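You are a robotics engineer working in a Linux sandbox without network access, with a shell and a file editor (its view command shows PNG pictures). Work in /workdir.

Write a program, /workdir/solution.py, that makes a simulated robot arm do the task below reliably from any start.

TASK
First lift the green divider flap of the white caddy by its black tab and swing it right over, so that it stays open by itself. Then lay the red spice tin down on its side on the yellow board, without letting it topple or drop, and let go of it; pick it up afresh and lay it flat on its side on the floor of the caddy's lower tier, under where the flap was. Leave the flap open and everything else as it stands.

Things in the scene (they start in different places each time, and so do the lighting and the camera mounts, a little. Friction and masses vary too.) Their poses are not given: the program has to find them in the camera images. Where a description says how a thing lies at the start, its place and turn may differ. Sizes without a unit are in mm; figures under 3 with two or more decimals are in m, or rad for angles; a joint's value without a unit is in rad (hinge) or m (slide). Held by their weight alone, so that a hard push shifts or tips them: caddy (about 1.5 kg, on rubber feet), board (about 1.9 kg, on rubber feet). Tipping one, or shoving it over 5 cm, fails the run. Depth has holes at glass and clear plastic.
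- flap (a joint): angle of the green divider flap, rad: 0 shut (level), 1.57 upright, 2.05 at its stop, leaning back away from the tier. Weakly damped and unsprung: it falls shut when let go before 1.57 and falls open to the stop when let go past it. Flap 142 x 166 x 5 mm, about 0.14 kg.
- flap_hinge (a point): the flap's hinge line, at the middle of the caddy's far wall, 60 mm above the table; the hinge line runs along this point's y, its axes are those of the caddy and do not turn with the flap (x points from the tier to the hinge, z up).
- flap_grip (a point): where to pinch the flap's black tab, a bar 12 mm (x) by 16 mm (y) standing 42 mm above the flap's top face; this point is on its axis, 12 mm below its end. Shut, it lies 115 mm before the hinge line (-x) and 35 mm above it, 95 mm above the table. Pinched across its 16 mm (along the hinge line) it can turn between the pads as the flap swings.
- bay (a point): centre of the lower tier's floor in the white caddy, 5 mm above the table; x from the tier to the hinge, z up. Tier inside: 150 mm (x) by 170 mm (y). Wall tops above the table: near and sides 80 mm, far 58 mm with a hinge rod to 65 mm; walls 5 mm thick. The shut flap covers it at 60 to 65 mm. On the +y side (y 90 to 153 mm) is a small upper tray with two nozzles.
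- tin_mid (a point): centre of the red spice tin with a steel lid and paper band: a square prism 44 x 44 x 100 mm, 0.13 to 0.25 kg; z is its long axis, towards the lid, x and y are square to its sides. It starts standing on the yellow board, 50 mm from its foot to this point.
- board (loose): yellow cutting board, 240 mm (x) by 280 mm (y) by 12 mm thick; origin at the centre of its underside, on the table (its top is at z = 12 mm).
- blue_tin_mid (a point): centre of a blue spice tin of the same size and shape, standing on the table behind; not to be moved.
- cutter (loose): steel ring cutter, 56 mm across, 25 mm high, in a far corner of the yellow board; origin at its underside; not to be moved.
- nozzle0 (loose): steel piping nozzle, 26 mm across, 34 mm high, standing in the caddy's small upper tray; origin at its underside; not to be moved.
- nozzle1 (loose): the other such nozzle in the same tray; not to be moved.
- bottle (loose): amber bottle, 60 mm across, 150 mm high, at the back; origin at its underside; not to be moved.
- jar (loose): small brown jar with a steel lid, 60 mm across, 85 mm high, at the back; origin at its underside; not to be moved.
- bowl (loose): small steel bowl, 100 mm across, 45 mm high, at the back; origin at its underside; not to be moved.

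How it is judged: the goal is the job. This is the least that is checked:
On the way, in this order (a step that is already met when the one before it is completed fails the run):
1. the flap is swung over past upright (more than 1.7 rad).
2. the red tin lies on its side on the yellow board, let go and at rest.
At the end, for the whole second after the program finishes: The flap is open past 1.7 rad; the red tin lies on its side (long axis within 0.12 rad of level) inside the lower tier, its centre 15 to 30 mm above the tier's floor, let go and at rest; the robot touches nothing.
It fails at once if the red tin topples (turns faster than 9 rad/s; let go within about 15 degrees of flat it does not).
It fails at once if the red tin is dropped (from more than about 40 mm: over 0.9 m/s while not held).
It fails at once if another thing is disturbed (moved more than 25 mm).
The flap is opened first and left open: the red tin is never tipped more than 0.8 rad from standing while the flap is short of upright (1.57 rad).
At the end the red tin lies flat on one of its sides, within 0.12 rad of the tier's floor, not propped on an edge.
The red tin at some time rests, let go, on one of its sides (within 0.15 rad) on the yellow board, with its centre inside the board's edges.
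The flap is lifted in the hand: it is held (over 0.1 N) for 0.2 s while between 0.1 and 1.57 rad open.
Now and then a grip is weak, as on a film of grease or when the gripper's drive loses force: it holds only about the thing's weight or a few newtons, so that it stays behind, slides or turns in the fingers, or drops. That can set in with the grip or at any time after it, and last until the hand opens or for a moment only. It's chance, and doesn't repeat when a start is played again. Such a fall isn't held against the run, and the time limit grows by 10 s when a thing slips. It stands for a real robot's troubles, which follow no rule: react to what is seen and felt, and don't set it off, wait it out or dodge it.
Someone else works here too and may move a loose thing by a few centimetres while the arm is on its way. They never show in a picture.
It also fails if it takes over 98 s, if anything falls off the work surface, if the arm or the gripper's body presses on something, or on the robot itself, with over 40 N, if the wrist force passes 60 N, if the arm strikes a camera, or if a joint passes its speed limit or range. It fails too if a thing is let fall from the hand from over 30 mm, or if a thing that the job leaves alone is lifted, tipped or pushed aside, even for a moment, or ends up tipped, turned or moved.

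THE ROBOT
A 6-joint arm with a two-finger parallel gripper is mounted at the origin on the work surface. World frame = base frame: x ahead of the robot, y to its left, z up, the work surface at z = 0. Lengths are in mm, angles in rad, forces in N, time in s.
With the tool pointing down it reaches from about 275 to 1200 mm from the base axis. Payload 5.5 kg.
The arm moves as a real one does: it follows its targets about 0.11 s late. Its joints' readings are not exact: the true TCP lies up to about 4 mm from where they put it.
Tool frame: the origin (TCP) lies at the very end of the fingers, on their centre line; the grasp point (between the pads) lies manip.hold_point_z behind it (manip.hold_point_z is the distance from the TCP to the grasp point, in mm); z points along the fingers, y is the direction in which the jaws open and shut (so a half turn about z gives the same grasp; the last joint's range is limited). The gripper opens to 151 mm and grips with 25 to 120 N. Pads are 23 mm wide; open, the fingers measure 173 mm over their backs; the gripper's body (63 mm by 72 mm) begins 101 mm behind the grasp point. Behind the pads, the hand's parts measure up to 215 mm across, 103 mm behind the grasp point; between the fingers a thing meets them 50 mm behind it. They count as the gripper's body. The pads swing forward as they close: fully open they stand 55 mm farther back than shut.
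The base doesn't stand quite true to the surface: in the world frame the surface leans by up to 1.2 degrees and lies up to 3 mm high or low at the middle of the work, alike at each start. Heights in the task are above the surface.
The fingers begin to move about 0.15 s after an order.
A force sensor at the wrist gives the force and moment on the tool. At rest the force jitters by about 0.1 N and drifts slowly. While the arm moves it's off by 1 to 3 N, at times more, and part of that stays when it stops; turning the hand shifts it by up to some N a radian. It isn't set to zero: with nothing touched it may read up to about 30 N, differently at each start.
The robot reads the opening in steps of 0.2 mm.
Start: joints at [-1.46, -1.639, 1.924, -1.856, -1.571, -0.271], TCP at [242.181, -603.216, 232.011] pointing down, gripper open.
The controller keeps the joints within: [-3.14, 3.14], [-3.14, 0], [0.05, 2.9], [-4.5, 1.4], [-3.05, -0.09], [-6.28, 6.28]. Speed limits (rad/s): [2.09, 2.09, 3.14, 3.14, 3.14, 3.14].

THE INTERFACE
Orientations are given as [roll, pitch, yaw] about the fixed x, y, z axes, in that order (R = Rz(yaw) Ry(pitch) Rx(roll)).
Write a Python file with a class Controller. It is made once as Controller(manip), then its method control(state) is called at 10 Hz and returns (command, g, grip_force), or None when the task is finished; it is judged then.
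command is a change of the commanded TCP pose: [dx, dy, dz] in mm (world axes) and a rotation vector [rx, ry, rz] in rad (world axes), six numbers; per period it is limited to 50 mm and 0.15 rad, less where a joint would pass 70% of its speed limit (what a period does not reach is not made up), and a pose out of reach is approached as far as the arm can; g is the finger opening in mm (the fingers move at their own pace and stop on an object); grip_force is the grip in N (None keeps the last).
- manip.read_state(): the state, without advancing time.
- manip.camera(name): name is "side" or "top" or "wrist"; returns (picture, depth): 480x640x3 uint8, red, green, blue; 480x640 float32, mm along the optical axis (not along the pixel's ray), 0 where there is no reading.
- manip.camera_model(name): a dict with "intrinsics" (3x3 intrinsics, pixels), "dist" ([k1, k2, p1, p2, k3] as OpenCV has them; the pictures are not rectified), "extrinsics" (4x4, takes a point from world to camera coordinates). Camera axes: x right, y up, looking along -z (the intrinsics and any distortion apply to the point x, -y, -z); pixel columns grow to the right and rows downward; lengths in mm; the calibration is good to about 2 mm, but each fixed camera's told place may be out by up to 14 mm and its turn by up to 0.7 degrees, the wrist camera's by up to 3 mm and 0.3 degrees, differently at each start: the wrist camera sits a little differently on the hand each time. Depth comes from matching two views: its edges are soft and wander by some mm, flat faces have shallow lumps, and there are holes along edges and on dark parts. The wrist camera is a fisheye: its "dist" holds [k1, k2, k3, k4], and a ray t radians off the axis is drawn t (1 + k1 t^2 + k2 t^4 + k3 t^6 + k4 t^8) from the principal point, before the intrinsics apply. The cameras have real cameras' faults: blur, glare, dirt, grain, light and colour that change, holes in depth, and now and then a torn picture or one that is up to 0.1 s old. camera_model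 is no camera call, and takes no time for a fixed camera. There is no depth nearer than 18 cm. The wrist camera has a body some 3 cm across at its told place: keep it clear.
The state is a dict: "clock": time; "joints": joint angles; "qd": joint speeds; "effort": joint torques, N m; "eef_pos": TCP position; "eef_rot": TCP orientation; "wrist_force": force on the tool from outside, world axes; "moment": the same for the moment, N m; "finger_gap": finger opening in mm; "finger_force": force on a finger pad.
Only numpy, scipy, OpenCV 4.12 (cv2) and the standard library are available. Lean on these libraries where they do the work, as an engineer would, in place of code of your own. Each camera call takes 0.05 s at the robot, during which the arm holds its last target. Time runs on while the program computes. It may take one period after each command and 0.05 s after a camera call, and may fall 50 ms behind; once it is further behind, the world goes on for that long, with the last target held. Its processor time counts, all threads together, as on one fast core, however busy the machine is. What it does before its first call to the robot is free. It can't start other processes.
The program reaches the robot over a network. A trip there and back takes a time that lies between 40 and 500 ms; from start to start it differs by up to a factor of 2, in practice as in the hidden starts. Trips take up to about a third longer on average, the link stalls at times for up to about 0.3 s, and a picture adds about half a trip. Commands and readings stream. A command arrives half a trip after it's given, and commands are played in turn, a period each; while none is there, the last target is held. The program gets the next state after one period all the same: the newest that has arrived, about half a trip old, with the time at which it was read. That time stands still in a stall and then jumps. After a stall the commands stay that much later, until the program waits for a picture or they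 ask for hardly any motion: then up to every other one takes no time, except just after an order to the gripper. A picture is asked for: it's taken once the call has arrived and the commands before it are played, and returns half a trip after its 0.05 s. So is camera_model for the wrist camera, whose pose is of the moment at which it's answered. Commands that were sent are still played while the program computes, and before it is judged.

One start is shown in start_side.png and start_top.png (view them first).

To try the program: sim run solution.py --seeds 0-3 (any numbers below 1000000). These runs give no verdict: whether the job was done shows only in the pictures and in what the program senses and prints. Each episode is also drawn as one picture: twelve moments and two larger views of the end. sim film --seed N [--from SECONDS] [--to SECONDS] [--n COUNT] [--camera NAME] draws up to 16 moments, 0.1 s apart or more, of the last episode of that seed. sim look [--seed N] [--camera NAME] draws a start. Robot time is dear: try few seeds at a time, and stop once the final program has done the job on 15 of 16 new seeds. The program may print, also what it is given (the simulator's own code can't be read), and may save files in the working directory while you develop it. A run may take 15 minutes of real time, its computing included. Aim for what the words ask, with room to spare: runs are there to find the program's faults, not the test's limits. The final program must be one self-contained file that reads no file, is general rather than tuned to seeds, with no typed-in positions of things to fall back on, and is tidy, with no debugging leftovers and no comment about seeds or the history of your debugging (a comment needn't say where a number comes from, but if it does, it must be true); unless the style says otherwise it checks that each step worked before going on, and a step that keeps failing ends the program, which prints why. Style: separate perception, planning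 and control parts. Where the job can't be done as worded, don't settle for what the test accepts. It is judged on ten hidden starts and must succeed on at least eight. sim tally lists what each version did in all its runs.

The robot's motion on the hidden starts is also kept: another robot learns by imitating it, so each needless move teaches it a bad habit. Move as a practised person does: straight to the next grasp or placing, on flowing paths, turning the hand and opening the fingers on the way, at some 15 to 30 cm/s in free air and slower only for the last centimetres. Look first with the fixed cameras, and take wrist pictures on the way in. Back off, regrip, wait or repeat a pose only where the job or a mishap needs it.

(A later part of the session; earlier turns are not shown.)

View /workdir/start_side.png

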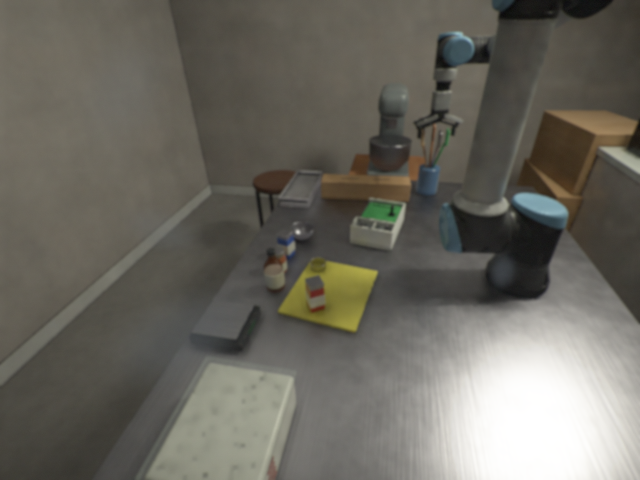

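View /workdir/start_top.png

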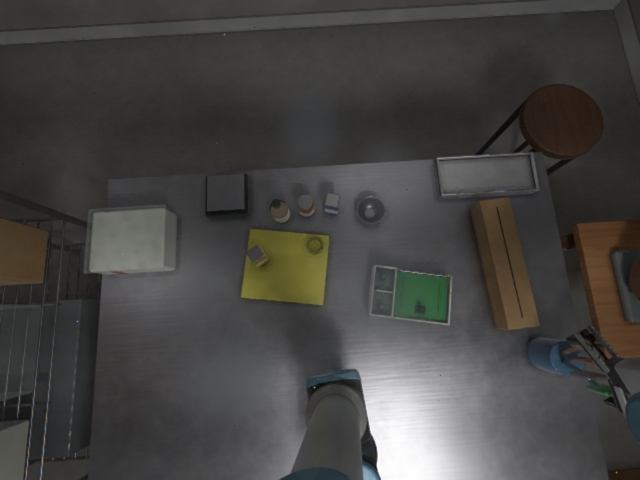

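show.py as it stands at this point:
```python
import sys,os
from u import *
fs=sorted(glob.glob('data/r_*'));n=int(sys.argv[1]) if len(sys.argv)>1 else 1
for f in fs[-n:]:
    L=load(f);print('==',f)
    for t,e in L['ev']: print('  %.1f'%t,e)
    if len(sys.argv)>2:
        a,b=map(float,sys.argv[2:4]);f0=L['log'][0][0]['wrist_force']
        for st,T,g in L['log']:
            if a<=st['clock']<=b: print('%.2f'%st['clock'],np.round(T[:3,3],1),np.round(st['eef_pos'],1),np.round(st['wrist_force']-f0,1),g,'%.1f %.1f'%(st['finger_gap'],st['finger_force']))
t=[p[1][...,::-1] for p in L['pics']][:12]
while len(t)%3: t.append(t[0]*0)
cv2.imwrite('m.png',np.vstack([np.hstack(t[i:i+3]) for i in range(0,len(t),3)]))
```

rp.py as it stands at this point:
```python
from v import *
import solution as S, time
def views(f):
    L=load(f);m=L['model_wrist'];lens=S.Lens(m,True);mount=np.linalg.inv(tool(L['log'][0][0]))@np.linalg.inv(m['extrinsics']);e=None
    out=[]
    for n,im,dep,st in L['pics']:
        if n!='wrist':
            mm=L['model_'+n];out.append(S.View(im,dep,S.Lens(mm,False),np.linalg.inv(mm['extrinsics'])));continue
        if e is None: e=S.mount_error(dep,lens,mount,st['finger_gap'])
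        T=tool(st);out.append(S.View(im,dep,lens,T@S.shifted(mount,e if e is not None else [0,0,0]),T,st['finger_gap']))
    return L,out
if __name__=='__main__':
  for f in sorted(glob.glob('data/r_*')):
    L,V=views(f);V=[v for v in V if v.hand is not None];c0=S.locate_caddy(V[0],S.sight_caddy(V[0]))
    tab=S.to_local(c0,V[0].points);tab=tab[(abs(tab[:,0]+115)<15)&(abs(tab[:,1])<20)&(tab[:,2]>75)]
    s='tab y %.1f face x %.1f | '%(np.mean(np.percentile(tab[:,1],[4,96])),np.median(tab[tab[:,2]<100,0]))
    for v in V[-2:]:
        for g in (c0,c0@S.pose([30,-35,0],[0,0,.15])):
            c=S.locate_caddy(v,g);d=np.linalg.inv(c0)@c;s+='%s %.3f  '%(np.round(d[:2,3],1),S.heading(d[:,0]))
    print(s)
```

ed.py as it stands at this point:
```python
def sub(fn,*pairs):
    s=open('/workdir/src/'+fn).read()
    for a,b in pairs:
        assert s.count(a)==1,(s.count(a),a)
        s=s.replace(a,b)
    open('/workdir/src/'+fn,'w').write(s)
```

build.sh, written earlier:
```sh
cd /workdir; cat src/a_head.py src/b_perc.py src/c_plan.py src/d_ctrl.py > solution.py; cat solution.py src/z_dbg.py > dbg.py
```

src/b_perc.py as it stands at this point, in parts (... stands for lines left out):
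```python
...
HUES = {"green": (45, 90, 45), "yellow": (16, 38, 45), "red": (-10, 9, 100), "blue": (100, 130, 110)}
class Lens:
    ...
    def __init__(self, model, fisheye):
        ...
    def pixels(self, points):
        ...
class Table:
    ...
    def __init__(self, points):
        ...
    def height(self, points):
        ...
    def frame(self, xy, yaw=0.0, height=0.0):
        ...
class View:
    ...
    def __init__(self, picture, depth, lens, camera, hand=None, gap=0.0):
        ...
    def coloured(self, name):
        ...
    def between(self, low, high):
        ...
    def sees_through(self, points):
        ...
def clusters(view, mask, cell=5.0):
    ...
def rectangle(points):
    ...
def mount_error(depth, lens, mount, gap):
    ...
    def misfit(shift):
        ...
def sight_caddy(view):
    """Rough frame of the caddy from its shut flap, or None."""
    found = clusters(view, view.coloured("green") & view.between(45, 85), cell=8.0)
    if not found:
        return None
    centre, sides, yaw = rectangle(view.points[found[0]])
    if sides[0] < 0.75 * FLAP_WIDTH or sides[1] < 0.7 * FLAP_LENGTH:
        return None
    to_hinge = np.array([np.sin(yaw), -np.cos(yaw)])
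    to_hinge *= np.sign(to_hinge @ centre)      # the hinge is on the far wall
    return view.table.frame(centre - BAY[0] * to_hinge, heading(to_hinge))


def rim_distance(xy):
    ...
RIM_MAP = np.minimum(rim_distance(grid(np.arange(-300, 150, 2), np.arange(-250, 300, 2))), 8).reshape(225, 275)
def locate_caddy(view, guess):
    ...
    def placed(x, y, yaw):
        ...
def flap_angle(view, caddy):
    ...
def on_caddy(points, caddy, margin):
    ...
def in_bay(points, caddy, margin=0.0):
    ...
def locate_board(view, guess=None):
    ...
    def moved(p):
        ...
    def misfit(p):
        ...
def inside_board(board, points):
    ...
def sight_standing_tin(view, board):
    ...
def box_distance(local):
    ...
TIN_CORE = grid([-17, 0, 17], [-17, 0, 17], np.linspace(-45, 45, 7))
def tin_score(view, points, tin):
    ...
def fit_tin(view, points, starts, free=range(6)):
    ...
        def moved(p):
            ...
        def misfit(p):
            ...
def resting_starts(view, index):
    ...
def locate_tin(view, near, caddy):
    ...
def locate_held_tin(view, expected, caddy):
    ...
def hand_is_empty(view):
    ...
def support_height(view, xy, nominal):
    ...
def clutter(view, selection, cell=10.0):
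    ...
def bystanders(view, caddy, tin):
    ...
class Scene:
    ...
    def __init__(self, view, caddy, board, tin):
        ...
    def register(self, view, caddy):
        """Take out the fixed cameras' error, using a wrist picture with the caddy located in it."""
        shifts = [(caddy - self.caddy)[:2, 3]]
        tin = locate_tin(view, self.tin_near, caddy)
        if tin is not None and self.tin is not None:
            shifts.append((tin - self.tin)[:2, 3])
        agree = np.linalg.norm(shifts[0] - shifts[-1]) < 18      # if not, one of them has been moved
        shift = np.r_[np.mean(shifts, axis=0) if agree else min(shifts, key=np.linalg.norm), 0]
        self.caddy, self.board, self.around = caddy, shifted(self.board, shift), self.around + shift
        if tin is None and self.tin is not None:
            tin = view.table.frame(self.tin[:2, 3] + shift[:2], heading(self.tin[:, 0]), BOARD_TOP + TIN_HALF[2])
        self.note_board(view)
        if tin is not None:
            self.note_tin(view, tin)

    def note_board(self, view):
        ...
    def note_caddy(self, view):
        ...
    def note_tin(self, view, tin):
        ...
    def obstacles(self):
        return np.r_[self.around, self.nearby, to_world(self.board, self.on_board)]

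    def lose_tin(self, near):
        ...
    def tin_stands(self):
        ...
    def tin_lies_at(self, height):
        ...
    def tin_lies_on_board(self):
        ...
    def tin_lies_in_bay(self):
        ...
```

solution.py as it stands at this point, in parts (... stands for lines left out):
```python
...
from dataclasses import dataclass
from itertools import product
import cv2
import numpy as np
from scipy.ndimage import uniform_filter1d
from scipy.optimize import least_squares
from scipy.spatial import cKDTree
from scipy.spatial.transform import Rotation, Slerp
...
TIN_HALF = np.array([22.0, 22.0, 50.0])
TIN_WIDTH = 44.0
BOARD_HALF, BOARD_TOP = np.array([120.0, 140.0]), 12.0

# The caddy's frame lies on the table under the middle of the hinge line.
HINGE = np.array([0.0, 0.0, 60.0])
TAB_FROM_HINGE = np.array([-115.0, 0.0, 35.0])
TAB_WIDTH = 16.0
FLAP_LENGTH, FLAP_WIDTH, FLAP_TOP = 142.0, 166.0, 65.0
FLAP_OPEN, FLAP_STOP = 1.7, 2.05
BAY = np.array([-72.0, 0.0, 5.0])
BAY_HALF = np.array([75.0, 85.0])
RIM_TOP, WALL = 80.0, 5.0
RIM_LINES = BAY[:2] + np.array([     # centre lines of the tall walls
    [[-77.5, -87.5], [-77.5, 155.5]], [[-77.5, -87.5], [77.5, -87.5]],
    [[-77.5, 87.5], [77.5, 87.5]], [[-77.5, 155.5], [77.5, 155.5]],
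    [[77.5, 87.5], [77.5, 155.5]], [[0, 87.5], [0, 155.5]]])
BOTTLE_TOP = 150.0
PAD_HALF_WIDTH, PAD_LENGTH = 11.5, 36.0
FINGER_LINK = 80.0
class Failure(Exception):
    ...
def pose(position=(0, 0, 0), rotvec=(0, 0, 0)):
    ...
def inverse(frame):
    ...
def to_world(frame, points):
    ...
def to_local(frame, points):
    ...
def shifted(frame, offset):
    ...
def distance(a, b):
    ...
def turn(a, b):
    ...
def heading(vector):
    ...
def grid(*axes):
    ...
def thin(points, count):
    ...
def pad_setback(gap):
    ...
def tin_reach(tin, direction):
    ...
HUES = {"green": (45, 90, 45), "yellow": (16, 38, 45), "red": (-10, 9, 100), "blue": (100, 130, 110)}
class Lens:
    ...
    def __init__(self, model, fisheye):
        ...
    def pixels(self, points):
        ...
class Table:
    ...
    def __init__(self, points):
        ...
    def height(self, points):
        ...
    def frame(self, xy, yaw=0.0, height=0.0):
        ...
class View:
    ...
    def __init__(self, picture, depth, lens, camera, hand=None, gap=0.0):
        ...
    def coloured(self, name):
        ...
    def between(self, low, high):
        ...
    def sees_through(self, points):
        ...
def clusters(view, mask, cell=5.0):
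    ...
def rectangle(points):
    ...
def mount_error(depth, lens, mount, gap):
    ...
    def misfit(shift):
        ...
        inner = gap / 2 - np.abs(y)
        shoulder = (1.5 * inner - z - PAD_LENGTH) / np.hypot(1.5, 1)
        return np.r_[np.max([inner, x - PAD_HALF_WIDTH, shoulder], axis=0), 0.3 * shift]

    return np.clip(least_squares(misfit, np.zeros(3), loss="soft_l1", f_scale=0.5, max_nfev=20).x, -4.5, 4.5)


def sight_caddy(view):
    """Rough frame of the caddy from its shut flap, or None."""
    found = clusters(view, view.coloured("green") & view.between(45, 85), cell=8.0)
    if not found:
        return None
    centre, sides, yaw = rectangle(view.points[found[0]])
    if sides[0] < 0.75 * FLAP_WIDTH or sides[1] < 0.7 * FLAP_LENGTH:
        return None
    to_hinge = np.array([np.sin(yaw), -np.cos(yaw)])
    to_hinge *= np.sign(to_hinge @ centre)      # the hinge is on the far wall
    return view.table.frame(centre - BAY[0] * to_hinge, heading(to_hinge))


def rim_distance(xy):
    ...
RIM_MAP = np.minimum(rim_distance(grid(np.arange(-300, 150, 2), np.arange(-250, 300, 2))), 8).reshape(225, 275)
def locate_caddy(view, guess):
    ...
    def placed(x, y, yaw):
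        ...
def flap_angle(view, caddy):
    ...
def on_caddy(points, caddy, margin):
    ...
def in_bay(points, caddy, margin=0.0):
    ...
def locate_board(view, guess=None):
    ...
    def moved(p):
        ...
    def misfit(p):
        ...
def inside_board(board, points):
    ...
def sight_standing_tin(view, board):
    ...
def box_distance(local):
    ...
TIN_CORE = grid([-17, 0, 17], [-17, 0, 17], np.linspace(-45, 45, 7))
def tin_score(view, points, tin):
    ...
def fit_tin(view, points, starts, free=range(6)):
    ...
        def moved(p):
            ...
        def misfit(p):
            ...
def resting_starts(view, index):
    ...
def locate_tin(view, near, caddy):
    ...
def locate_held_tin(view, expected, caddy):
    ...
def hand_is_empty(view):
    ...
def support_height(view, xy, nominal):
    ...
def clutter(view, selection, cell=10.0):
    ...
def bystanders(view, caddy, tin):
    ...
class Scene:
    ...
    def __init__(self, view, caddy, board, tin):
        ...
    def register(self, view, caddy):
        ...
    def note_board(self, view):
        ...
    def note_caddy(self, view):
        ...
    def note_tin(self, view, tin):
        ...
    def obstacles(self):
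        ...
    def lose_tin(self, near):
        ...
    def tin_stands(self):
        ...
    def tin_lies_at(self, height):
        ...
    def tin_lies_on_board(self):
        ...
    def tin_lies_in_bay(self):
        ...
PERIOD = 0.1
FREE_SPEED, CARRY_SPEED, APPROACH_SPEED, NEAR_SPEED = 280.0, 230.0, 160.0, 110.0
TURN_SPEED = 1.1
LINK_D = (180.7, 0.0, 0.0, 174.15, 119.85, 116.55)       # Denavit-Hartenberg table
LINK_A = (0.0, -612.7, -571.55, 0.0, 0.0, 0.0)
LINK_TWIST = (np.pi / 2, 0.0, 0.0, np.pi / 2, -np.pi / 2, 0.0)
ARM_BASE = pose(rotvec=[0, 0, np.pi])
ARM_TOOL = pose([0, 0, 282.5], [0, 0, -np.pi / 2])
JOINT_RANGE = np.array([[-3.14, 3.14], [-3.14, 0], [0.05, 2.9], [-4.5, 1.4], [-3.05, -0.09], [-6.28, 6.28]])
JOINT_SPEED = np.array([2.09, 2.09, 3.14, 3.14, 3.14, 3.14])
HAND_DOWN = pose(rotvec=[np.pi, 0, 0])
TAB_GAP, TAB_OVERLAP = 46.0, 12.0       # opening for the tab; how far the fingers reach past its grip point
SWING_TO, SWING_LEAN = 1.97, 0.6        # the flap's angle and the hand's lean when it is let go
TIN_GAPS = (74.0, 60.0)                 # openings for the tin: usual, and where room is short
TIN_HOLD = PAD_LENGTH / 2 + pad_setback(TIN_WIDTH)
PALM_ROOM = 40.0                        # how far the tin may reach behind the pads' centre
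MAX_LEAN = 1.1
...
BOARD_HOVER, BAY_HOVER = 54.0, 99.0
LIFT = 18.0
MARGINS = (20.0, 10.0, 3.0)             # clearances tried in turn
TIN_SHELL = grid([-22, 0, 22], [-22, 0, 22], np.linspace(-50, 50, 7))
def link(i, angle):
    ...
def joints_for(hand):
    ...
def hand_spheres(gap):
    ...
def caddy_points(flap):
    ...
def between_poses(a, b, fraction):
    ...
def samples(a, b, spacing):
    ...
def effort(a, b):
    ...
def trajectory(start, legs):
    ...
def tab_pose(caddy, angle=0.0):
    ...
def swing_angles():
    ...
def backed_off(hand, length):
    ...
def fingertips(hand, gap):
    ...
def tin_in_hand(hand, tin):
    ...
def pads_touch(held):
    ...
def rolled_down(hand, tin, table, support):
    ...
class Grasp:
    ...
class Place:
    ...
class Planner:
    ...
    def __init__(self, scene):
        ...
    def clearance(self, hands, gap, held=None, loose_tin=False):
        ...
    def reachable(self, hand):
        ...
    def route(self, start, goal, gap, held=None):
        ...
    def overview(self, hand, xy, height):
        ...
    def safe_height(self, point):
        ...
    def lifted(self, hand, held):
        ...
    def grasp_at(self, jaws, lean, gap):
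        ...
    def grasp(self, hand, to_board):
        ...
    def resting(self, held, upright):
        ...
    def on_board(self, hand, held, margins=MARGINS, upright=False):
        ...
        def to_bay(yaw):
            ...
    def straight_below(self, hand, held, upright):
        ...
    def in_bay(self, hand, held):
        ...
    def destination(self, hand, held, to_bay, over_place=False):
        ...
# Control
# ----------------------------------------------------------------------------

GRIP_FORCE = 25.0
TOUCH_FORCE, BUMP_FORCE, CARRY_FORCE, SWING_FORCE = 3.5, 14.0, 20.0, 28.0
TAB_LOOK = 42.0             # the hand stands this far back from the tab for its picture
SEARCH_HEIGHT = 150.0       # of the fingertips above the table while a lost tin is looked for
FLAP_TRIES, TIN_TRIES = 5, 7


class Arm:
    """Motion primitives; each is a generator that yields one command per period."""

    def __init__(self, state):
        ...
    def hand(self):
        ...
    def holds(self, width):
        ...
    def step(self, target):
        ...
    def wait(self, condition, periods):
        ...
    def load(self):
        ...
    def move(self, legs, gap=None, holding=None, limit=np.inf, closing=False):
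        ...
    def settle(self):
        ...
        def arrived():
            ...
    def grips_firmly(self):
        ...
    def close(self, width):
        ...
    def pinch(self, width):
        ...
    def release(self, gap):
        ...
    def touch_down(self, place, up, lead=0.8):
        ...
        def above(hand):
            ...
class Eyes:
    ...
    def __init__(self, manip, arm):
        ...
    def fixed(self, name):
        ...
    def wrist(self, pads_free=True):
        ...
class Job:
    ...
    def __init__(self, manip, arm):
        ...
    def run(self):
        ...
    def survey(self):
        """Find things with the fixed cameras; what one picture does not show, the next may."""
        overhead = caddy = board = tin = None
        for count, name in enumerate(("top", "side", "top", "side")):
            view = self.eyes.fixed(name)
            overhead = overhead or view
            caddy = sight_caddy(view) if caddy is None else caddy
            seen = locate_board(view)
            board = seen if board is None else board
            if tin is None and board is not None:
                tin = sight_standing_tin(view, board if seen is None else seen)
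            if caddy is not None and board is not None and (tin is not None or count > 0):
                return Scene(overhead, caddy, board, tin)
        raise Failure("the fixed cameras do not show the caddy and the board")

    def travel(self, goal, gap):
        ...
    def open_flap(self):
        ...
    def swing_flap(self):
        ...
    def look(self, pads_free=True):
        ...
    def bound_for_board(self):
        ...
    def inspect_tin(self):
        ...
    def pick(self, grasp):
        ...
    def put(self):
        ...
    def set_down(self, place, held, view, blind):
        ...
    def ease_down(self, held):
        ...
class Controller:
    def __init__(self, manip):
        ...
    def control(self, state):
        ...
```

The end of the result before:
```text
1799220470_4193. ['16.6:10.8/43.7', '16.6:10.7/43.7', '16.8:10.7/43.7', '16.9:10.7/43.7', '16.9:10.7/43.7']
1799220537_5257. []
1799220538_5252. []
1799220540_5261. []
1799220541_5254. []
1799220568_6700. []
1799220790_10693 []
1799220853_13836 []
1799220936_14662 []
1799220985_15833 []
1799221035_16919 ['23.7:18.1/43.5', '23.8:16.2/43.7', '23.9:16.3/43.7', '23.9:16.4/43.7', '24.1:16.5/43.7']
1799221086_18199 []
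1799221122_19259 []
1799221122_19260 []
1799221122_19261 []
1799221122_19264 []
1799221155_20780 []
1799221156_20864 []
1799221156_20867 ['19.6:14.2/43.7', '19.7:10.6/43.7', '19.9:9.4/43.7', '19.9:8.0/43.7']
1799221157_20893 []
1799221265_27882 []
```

```bash
cd /workdir; sed -i 's/^FLAP_LENGTH, FLAP_WIDTH, FLAP_TOP = 142.0, 166.0, 65.0/FLAP_LENGTH, FLAP_WIDTH = 142.0, 166.0/' src/a_head.py; sh build.sh; sim run solution.py --seeds 108-115 | grep -v drawn; python3 -c "
import cv2,glob,numpy as np
t=[cv2.resize(cv2.imread(glob.glob(f'pics/film_*_{s}.png')[0])[675:],(960,360)) for s in range(108,116)]
cv2.imwrite('m.png',np.vstack([np.hstack(t[i:i+2]) for i in range(0,8,2)]))"; sim tally
```

View /workdir/m.png

```text
seed 108: ran (29.06 s, 0.46 s of it while the program computed)
  peaks (forces smoothed over 0.04 s; joint_speed as a share of its limit): {'wrist_N': 14.81, 'joint_speed': 0.47}
  printed:
    done: the flap is open and the tin lies in the lower tier
seed 109: ran (27.15 s, 0.35 s of it while the program computed)
  peaks (forces smoothed over 0.04 s; joint_speed as a share of its limit): {'wrist_N': 10.49, 'joint_speed': 0.39}
  printed:
    done: the flap is open and the tin lies in the lower tier
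seed 110: ran (54.42 s, 0.96 s of it while the program computed)
  peaks (forces smoothed over 0.04 s; joint_speed as a share of its limit): {'wrist_N': 11.49, 'joint_speed': 0.45}
  printed:
    stopped: the tin could not be stowed in 7 grasps
seed 111: ran (29.03 s, 0.5 s of it while the program computed)
  peaks (forces smoothed over 0.04 s; joint_speed as a share of its limit): {'wrist_N': 12.05, 'joint_speed': 0.4}
  printed:
    done: the flap is open and the tin lies in the lower tier
seed 112: ran (31.28 s, 0.57 s of it while the program computed)
  peaks (forces smoothed over 0.04 s; joint_speed as a share of its limit): {'wrist_N': 10.09, 'joint_speed': 0.44}
  printed:
    the tin has shifted or met something: checking it
    done: the flap is open and the tin lies in the lower tier
seed 113: ran (27.22 s, 0.48 s of it while the program computed)
  peaks (forces smoothed over 0.04 s; joint_speed as a share of its limit): {'wrist_N': 19.73, 'joint_speed': 0.47}
  printed:
    done: the flap is open and the tin lies in the lower tier
seed 114: ran (25.66 s, 0.56 s of it while the program computed)
  peaks (forces smoothed over 0.04 s; joint_speed as a share of its limit): {'wrist_N': 15.44, 'joint_speed': 0.53}
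  printed:
    done: the flap is open and the tin lies in the lower tier
seed 115: ran (26.02 s, 0.5 s of it while the program computed)
  peaks (forces smoothed over 0.04 s; joint_speed as a share of its limit): {'wrist_N': 15.27, 'joint_speed': 0.5}
  printed:
    done: the flap is open and the tin lies in the lower tier
8 run
versions 1-4: 14 runs
version 5, dbg.py: 5 runs, on seeds 1-5; peak wrist force 20 N, highest fall 0 mm, largest shift of a thing to be left alone 1 mm
version 6, inj1.py: 1 runs, on seeds 6; peak wrist force 13 N, highest fall 0 mm, largest shift of a thing to be left alone 2 mm
version 7, inj2.py: 1 runs, on seeds 7; peak wrist force 61 N, highest fall 0 mm, largest shift of a thing to be left alone 0 mm
version 8, inj2.py: 1 runs, on seeds 7; peak wrist force 60 N, highest fall 0 mm, largest shift of a thing to be left alone 0 mm
version 9, inj2.py: 1 runs, on seeds 7; peak wrist force 12 N, highest fall 4 mm, largest shift of a thing to be left alone 0 mm
version 10, inj1.py: 1 runs, on seeds 8; peak wrist force 13 N, highest fall 0 mm, largest shift of a thing to be left alone 2 mm
version 11, inj1.py: 1 runs, on seeds 9; peak wrist force 17 N, highest fall 0 mm, largest shift of a thing to be left alone 0 mm
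version 12, inj1.py: 1 runs, on seeds 10; peak wrist force 11 N, highest fall 0 mm, largest shift of a thing to be left alone 0 mm
version 13, dbg.py: 8 runs, on seeds 11-18; peak wrist force 19 N, highest fall 0 mm, largest shift of a thing to be left alone 1 mm
version 14, inj3.py: 1 runs, on seeds 19; peak wrist force 15 N, highest fall 0 mm, largest shift of a thing to be left alone 1 mm
version 15, solution.py: 8 runs, on seeds 100-107; peak wrist force 18 N, highest fall 0 mm, largest shift of a thing to be left alone 2 mm
version 16, solution.py as it stands: 8 runs, on seeds 108-115; peak wrist force 20 N, highest fall 0 mm, largest shift of a thing to be left alone 1 mm
```

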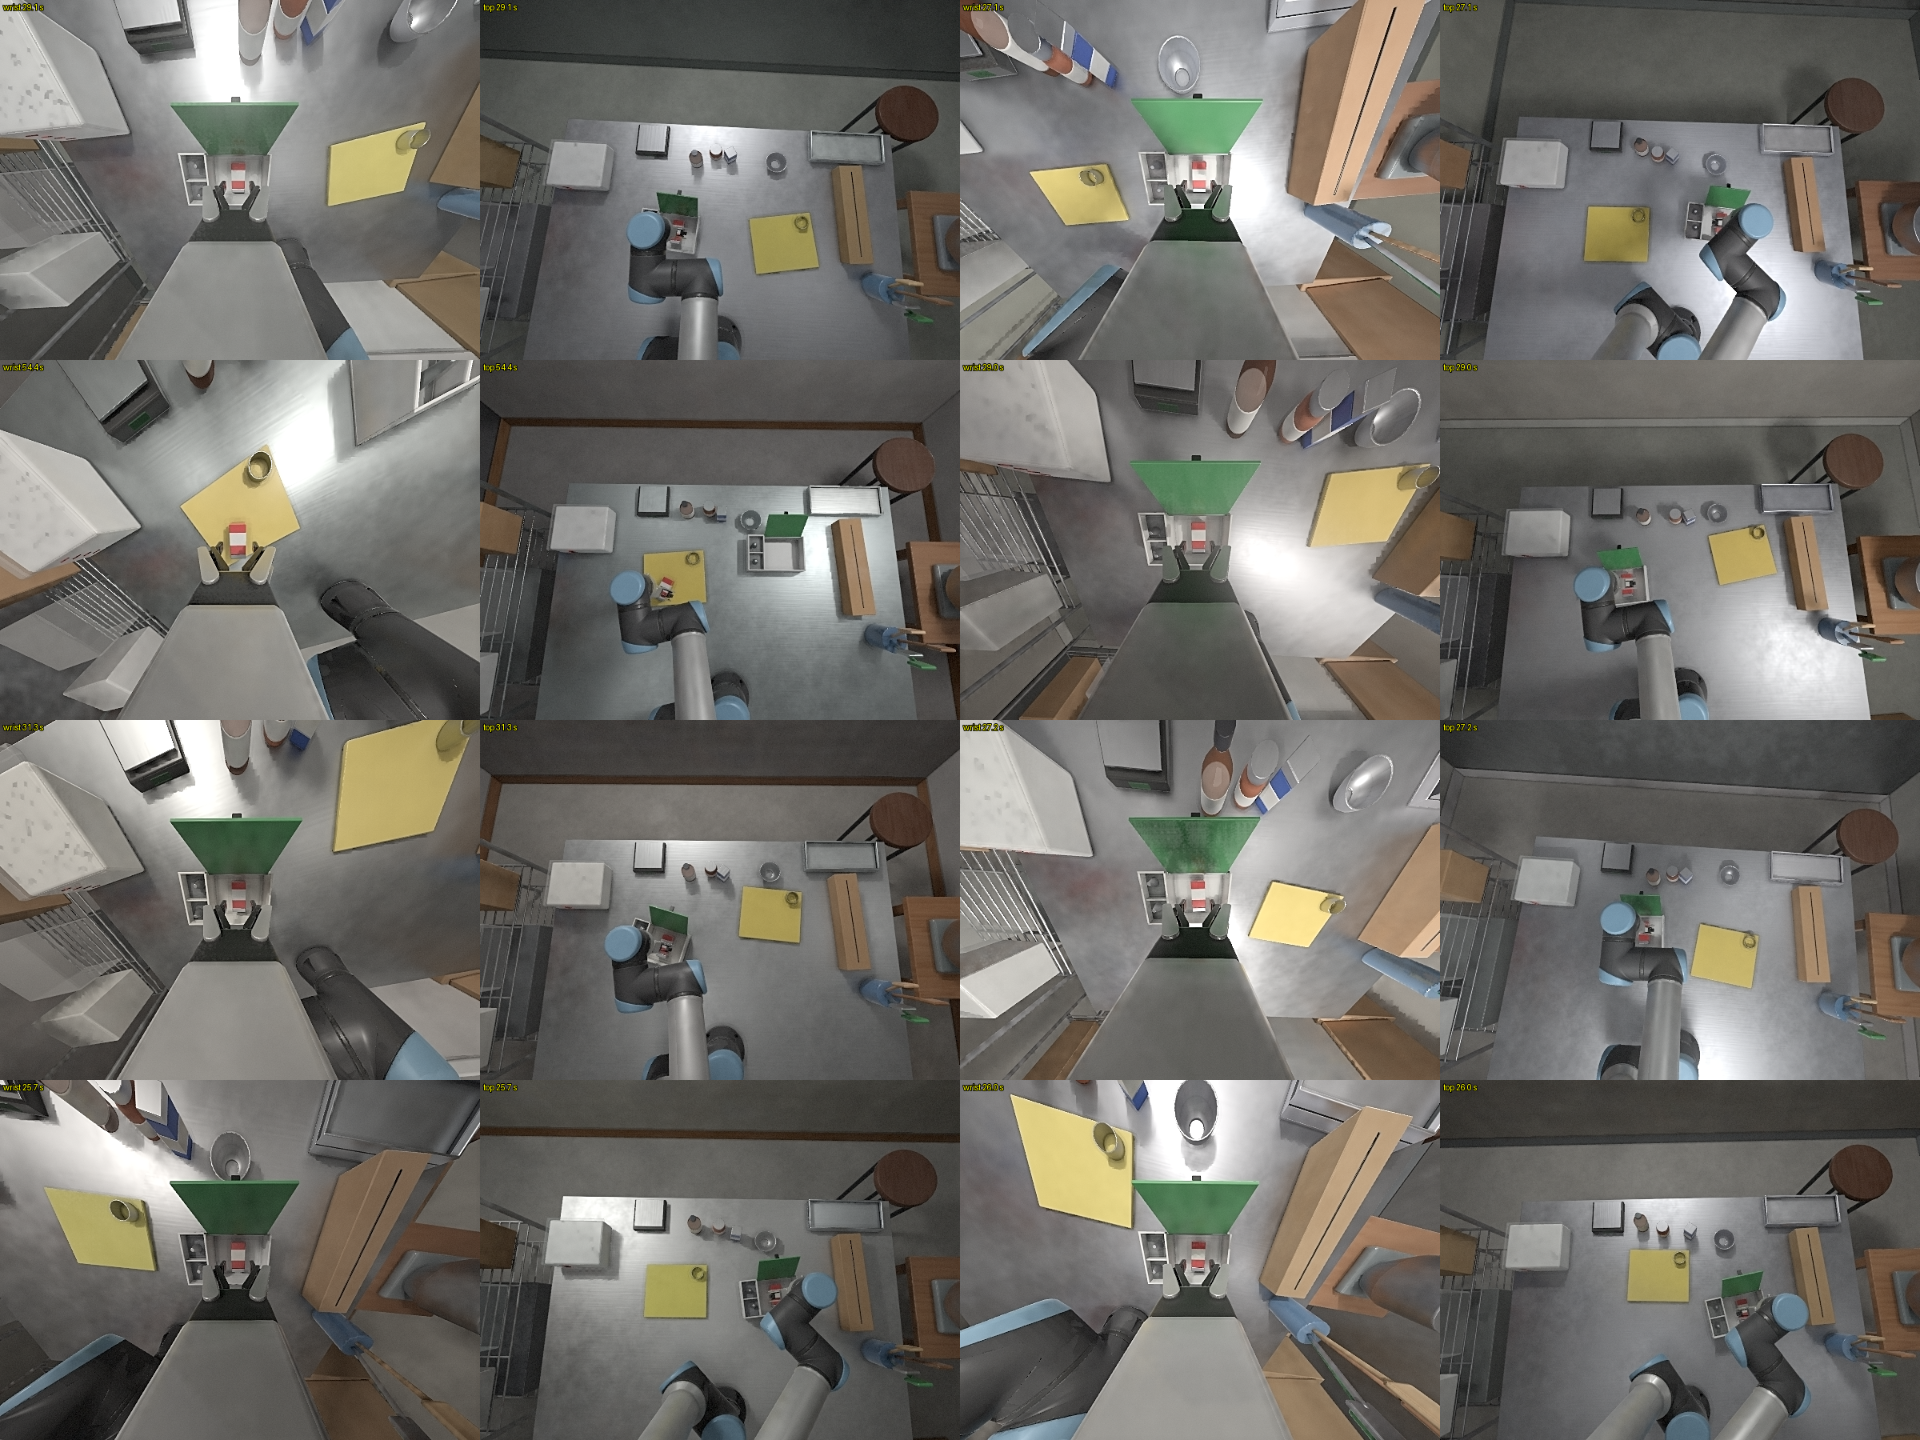

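```bash
cd /workdir; sed 's/^FLAP_TRIES, TIN_TRIES = 5, 7/FLAP_TRIES, TIN_TRIES = 5, 2/' dbg.py > dbg2.py; sim run dbg2.py --seeds 110; python3 show.py 1; cat > t3.py <<'E'
from rp import *
f=sorted(glob.glob('data/r_*'))[-1];L,V=views(f);W=[v for v in V if v.hand is not None]
c=S.sight_caddy(V[0]);b=S.locate_board(V[0]);sc=S.Scene(V[0],c,b,S.sight_standing_tin(V[0],b));print(c[:3,3],S.heading(c[:,0]),b[:3,3],sc.tin[:3,3])
c1=S.locate_caddy(W[0],S.sight_caddy(W[0]));sc.register(W[0],c1);sc.flap=2.05
def rep(n,P):
    Q=S.to_local(sc.caddy,P);Q=Q[(abs(Q[:,0]+72)<130)&(abs(Q[:,1])<110)];print(n,len(Q),Q[:12].round())
rep('around',sc.around)
for v in W[1],W[3]:
    sc.note_board(v);sc.note_caddy(v);sc.note_tin(v,S.locate_tin(v,sc.tin_near,sc.caddy));print(sc.caddy[:3,3],sc.tin_lies_on_board(),v.table.height(sc.tin[:3,3]));rep('nearby',sc.nearby)
E
python3 t3.py
```

```text
seed 110: ran (28.25 s, 0.57 s of it while the program computed)
  peaks (forces smoothed over 0.04 s; joint_speed as a share of its limit): {'wrist_N': 10.82, 'joint_speed': 0.46}
  printed:
    26.7 stopped: the tin could not be stowed in 2 grasps
    /workdir/data/r_1799221571_15693.pkl
seed 110 drawn, picture: /workdir/pics/film_52_110.png
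1 run
== data/r_1799221571_15693.pkl.log
  0.0 locate_board [465.08 240.97] 0.088
  3.3 mount_error [0.79 0.5  1.84]
  3.3 locate_caddy [ 672.01 -251.56    1.4 ] -0.004
  3.3 flap_angle 0.05
  3.3 locate_board None
  12.0 mount_error [0.65 0.11 2.38]
  12.0 locate_board [496.15 242.15] 0.076
  12.0 locate_caddy [ 675.28 -250.29    2.07] 0.010
  12.0 flap_angle None
  12.0 fit_tin [436.1  291.86  63.94] z[-0.02  0.05  1.  ] score 0.95
  13.2 mount_error [0.81 0.04 2.59]
  13.2 locate_board [493.28 241.44] 0.074
  13.2 locate_caddy [ 674.85 -250.68    2.02] 0.001
  13.2 flap_angle None
  13.2 fit_tin [435.59 288.47  63.16] z[-0.02  0.    1.  ] score 1.00
  17.4 locate_board [491.86 243.03] 0.057
  17.4 locate_caddy [ 672.39 -252.53    5.33] -0.006
  17.4 flap_angle 2.04
  17.4 fit_tin [441.26 281.5   88.6 ] z[-0.92  0.39 -0.01] score 1.00
  17.4 locate_held_tin d[-0.16  0.    0.22] turn 0.001
  17.4 support_height 12.7
  19.6 touch at -0.7 F [-2.93 -0.08 10.39]
  21.4 locate_board [490.42 240.29] 0.097
  21.4 locate_caddy None
  21.4 flap_angle None
  21.4 fit_tin [440.06 281.44  34.77] z[-0.92  0.39 -0.01] score 1.00
  23.8 locate_board [488.94 241.04] 0.080
  23.8 locate_caddy None
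  23.8 flap_angle None
  23.8 fit_tin [461.54 281.7   88.44] z[-0.92  0.39 -0.01] score 1.00
  23.8 locate_held_tin d[0.2  0.   0.17] turn 0.000
  23.8 support_height 12.5
  25.6 touch at -0.3 F [-2.52 -0.43 10.26]
  26.7 locate_board [490.91 239.71] 0.089
  26.7 locate_caddy None
  26.7 flap_angle None
  26.7 fit_tin [460.04 279.69  35.13] z[-0.93  0.36 -0.01] score 1.00
  26.7 stopped: the tin could not be stowed in 2 grasps
[ 579.628 -299.762   -1.356] -1.5590212734870696 [465.077 240.967  -1.324] [411.423 291.896  60.639]
around 56 [[-64. -35.  66.]
 [-64. -35.  51.]
 [-64. -35.  36.]
 [-64. -35.  21.]
 [-54. -45.  62.]
 [-54. -45.  47.]
 [-54. -45.  32.]
 [-54. -45.  17.]
 [-54. -35.  66.]
 [-54. -35.  51.]
 [-54. -35.  36.]
 [-54. -35.  21.]]
[ 672.019 -251.536    1.356] False 63.04088042918728
nearby 0 []
[ 672.019 -251.536    1.356] False 88.12682122277172
nearby 2 [[ 53. 107.  41.]
 [ 53. 107.  26.]]
```

```bash
cd /workdir; python3 - <<'E'
from ed import sub
sub('b_perc.py',
('''    """Rough frame of the caddy from its shut flap, or None."""''','''    """Rough frame of the caddy from its shut flap and the tray beside it, or None."""'''),
('''    to_hinge = np.array([np.sin(yaw), -np.cos(yaw)])
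    to_hinge *= np.sign(to_hinge @ centre)      # the hinge is on the far wall
    return view.table.frame(centre - BAY[0] * to_hinge, heading(to_hinge))
''','''    raised = view.points[view.between(35, 95) & ~view.coloured("green")]

    def tray_area(caddy):
        x, y, _ = (to_local(caddy, raised) - BAY).T
        on_tray = (np.abs(x) < 75) & (y > 100) & (y < 155)
        return len(np.unique(x[on_tray] // 10 * 100 + y[on_tray] // 10))

    # The flap is nearly square, so the tray tells which way round the caddy stands.
    turns = [view.table.frame(centre, yaw + quarter * np.pi / 2) @ pose([-BAY[0], 0, 0]) for quarter in range(4)]
    return max((caddy for caddy in turns if caddy[:2, 0] @ centre > 0), key=tray_area)      # hinge on the far side
'''),
('''        shift = np.r_[np.mean(shifts, axis=0) if agree else min(shifts, key=np.linalg.norm), 0]
''','''        shift = np.r_[np.mean(shifts, axis=0) if agree else min(shifts, key=np.linalg.norm), 0]
        shift *= np.linalg.norm(shift) < 40                      # more than that is no camera's error
'''),
('''        return np.r_[self.around, self.nearby, to_world(self.board, self.on_board)]
''','''        """Points on everything but the caddy and the tin."""
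        beside = np.r_[self.around, self.nearby]
        return np.r_[beside[~on_caddy(beside, self.caddy, 0)], to_world(self.board, self.on_board)]
'''))
E
sh build.sh; cat > t4.py <<'E'
from rp import *
import os
for f in sorted(glob.glob('data/p0*'),key=os.path.getmtime):
    d=pickle.load(open(f,'rb'));s=''
    for c in ('top','side'):
        im,dep,mod=d[c];v=S.View(im,dep,S.Lens(mod,False),np.linalg.inv(mod['extrinsics']));k=S.sight_caddy(v)
        s+=' %s '%c+('None' if k is None else '%s %.2f'%(k[:2,3].round(),S.heading(k[:,0])))
    print(s)
for f in sorted(glob.glob('data/r_*')):
    L,V=views(f);W=[v for v in V if v.hand is not None];k=S.sight_caddy(V[0]);r=S.sight_caddy(W[0]);c=S.locate_caddy(W[0],r)
    g=V[0];cl=S.clusters(g,g.coloured('green')&g.between(45,85),cell=8.)
    print(f[7:23],np.round(S.rectangle(g.points[cl[0]])[1]) if cl else None,None if k is None else ((k-c)[:2,3].round(),round(S.turn(k,c),2)),(r-c)[:2,3].round(),round(S.turn(r,c),2))
cv2.imwrite('m.png',np.hstack([L['pics'][0][1],L['pics'][1][1]])[...,::-1])
E
OMP_NUM_THREADS=1 python3 t4.py
```

View /workdir/m.png

```text
 top [ 690. -125.] 0.09 side [ 697. -155.] 0.04
 top [560. 133.] -0.30 side [551. 123.] -0.30
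 top [ 646. -218.] 0.04 side [ 646. -216.] 0.01
 top [658. 165.] -0.24 side [663. 165.] -0.23
 top [530. 166.] -0.26 side None
 top [ 496. -251.] -0.16 side [ 503. -269.] -0.16
 top [521. 257.] -0.08 side [526. 269.] -0.07
 top [ 660. -150.] -0.13 side [ 667. -154.] -0.22
 top [ 620. -161.] -0.07 side [ 613. -163.] -0.12
 top [545. 220.] 0.16 side [534. 206.] 0.18
 top [597. 181.] -0.21 side [600. 185.] -0.21
 top [533. 267.] -0.28 side [563. 262.] -0.26
1799220470_4193. [167. 144.] (array([8., 3.]), np.float64(0.02)) [-4. -0.] 0.02
1799220537_5257. [171. 147.] (array([ 4., -8.]), np.float64(0.01)) [-2.  0.] 0.0
1799220538_5252. [172. 152.] (array([-5., 19.]), np.float64(0.02)) [-3. -1.] 0.0
1799220540_5261. [168. 145.] (array([-7.,  6.]), np.float64(0.01)) [-3.  0.] 0.0
1799220541_5254. [168. 150.] (array([14.,  7.]), np.float64(0.01)) [-3.  1.] 0.0
1799220568_6700. [169. 150.] (array([-2., -1.]), np.float64(0.03)) [-2.  0.] 0.0
1799220790_10693 [171. 145.] (array([-7.,  1.]), np.float64(0.01)) [-2. -1.] 0.01
1799220853_13836 [171. 147.] (array([ 2., -0.]), np.float64(0.02)) [-2.  0.] 0.0
1799220936_14662 [171. 147.] (array([ 3., -0.]), np.float64(0.02)) [-2.  0.] 0.0
1799220985_15833 [171. 150.] (array([ 2., -2.]), np.float64(0.02)) [-3.  0.] 0.01
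1799221035_16919 [169. 149.] (array([15.,  7.]), np.float64(0.01)) [-3.  0.] 0.0
1799221086_18199 [167. 143.] (array([-1.,  6.]), np.float64(0.01)) [-3.  2.] 0.01
1799221122_19259 [169. 146.] (array([1., 9.]), np.float64(0.01)) [-3. -1.] 0.01
1799221122_19260 [166. 144.] (array([-16.,   4.]), np.float64(0.01)) [-2.  0.] 0.01
1799221122_19261 [170. 148.] (array([14., 10.]), np.float64(0.01)) [-3.  0.] 0.01
1799221122_19264 [172. 147.] (array([ 1., 11.]), np.float64(0.0)) [-1. -2.] 0.0
1799221155_20780 [169. 146.] (array([ 0., 10.]), np.float64(0.01)) [-2. -0.] 0.01
1799221156_20864 [168. 148.] (array([-7., -9.]), np.float64(0.02)) [-2.  1.] 0.01
1799221156_20867 [170. 149.] (array([-14.,  15.]), np.float64(0.01)) [-2. -0.] 0.01
1799221157_20893 [170. 144.] (array([6., 8.]), np.float64(0.01)) [ 1. -0.] 0.01
1799221265_27882 [162. 144.] (array([14., 19.]), np.float64(0.01)) [-3.  0.] 0.0
1799221571_15693 [137. 118.] (array([-21.,  25.]), np.float64(0.02)) [-2.  1.] 0.0
```

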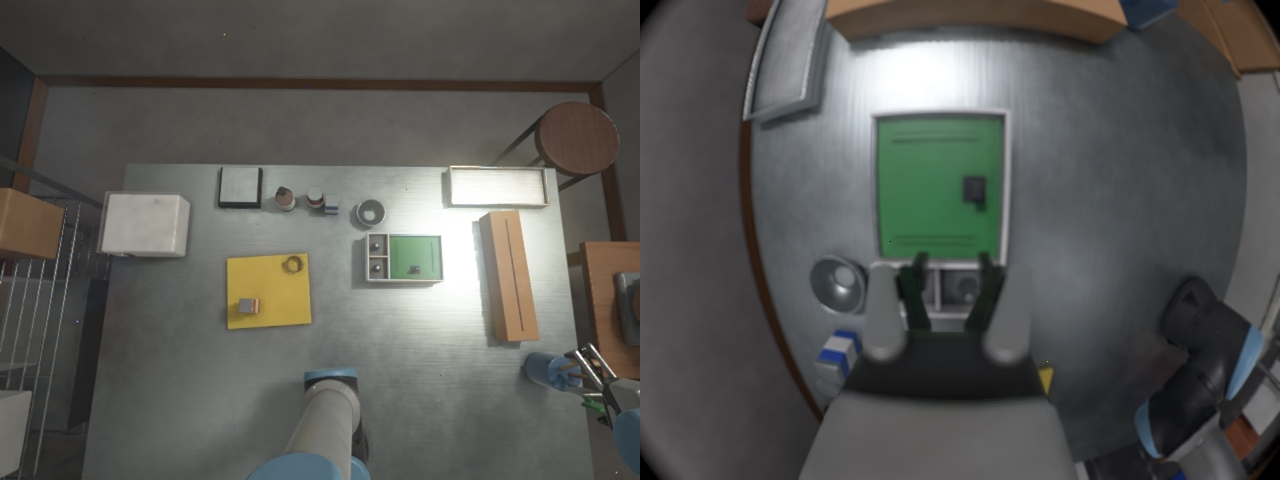

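```bash
cd /workdir; python3 - <<'E'
from ed import sub
sub('b_perc.py',('''def sight_caddy(view):
    """Rough frame of the caddy from its shut flap and the tray beside it, or None."""''','''def sight_caddy(view, least=0.7):
    """Rough frame of the caddy from its shut flap and tray; None if the flap looks under `least` of its size."""'''),
("sides[0] < 0.75 * FLAP_WIDTH or sides[1] < 0.7 * FLAP_LENGTH","sides[0] < least * FLAP_WIDTH or sides[1] < least * FLAP_LENGTH"))
sub('d_ctrl.py',("caddy = sight_caddy(view) if caddy is None else caddy","caddy = sight_caddy(view, least=0.9 if count < 2 else 0.6) if caddy is None else caddy"))
E
sh build.sh; sim run solution.py --seeds 110 | grep -v drawn; sim run solution.py --seeds 116-123 | grep -v drawn
```

```text
seed 110: ran (27.65 s, 0.43 s of it while the program computed)
  peaks (forces smoothed over 0.04 s; joint_speed as a share of its limit): {'wrist_N': 14.21, 'joint_speed': 0.46}
  printed:
    done: the flap is open and the tin lies in the lower tier
1 run
seed 116: ran (26.27 s, 0.42 s of it while the program computed)
  peaks (forces smoothed over 0.04 s; joint_speed as a share of its limit): {'wrist_N': 17.69, 'joint_speed': 0.42}
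  printed:
    done: the flap is open and the tin lies in the lower tier
seed 117: ran (29.11 s, 0.51 s of it while the program computed)
  peaks (forces smoothed over 0.04 s; joint_speed as a share of its limit): {'wrist_N': 16.02, 'joint_speed': 0.43}
  printed:
    done: the flap is open and the tin lies in the lower tier
seed 118: ran (27.85 s, 0.47 s of it while the program computed)
  peaks (forces smoothed over 0.04 s; joint_speed as a share of its limit): {'wrist_N': 13.37, 'joint_speed': 0.51}
  printed:
    done: the flap is open and the tin lies in the lower tier
seed 119: ran (27.7 s, 0.48 s of it while the program computed)
  peaks (forces smoothed over 0.04 s; joint_speed as a share of its limit): {'wrist_N': 14.63, 'joint_speed': 0.35}
  printed:
    done: the flap is open and the tin lies in the lower tier
seed 120: ran (36.25 s, 0.59 s of it while the program computed)
  peaks (forces smoothed over 0.04 s; joint_speed as a share of its limit): {'wrist_N': 14.0, 'joint_speed': 0.47}
  printed:
    done: the flap is open and the tin lies in the lower tier
seed 121: ran (27.77 s, 0.39 s of it while the program computed)
  peaks (forces smoothed over 0.04 s; joint_speed as a share of its limit): {'wrist_N': 15.51, 'joint_speed': 0.5}
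  printed:
    done: the flap is open and the tin lies in the lower tier
seed 122: ran (37.63 s, 0.5 s of it while the program computed)
  peaks (forces smoothed over 0.04 s; joint_speed as a share of its limit): {'wrist_N': 19.95, 'joint_speed': 0.43}
  printed:
    the tin is not seen clearly in the hand: lowering it by feel
    done: the flap is open and the tin lies in the lower tier
seed 123: ran (26.81 s, 0.52 s of it while the program computed)
  peaks (forces smoothed over 0.04 s; joint_speed as a share of its limit): {'wrist_N': 18.34, 'joint_speed': 0.43}
  printed:
    done: the flap is open and the tin lies in the lower tier
8 run
```

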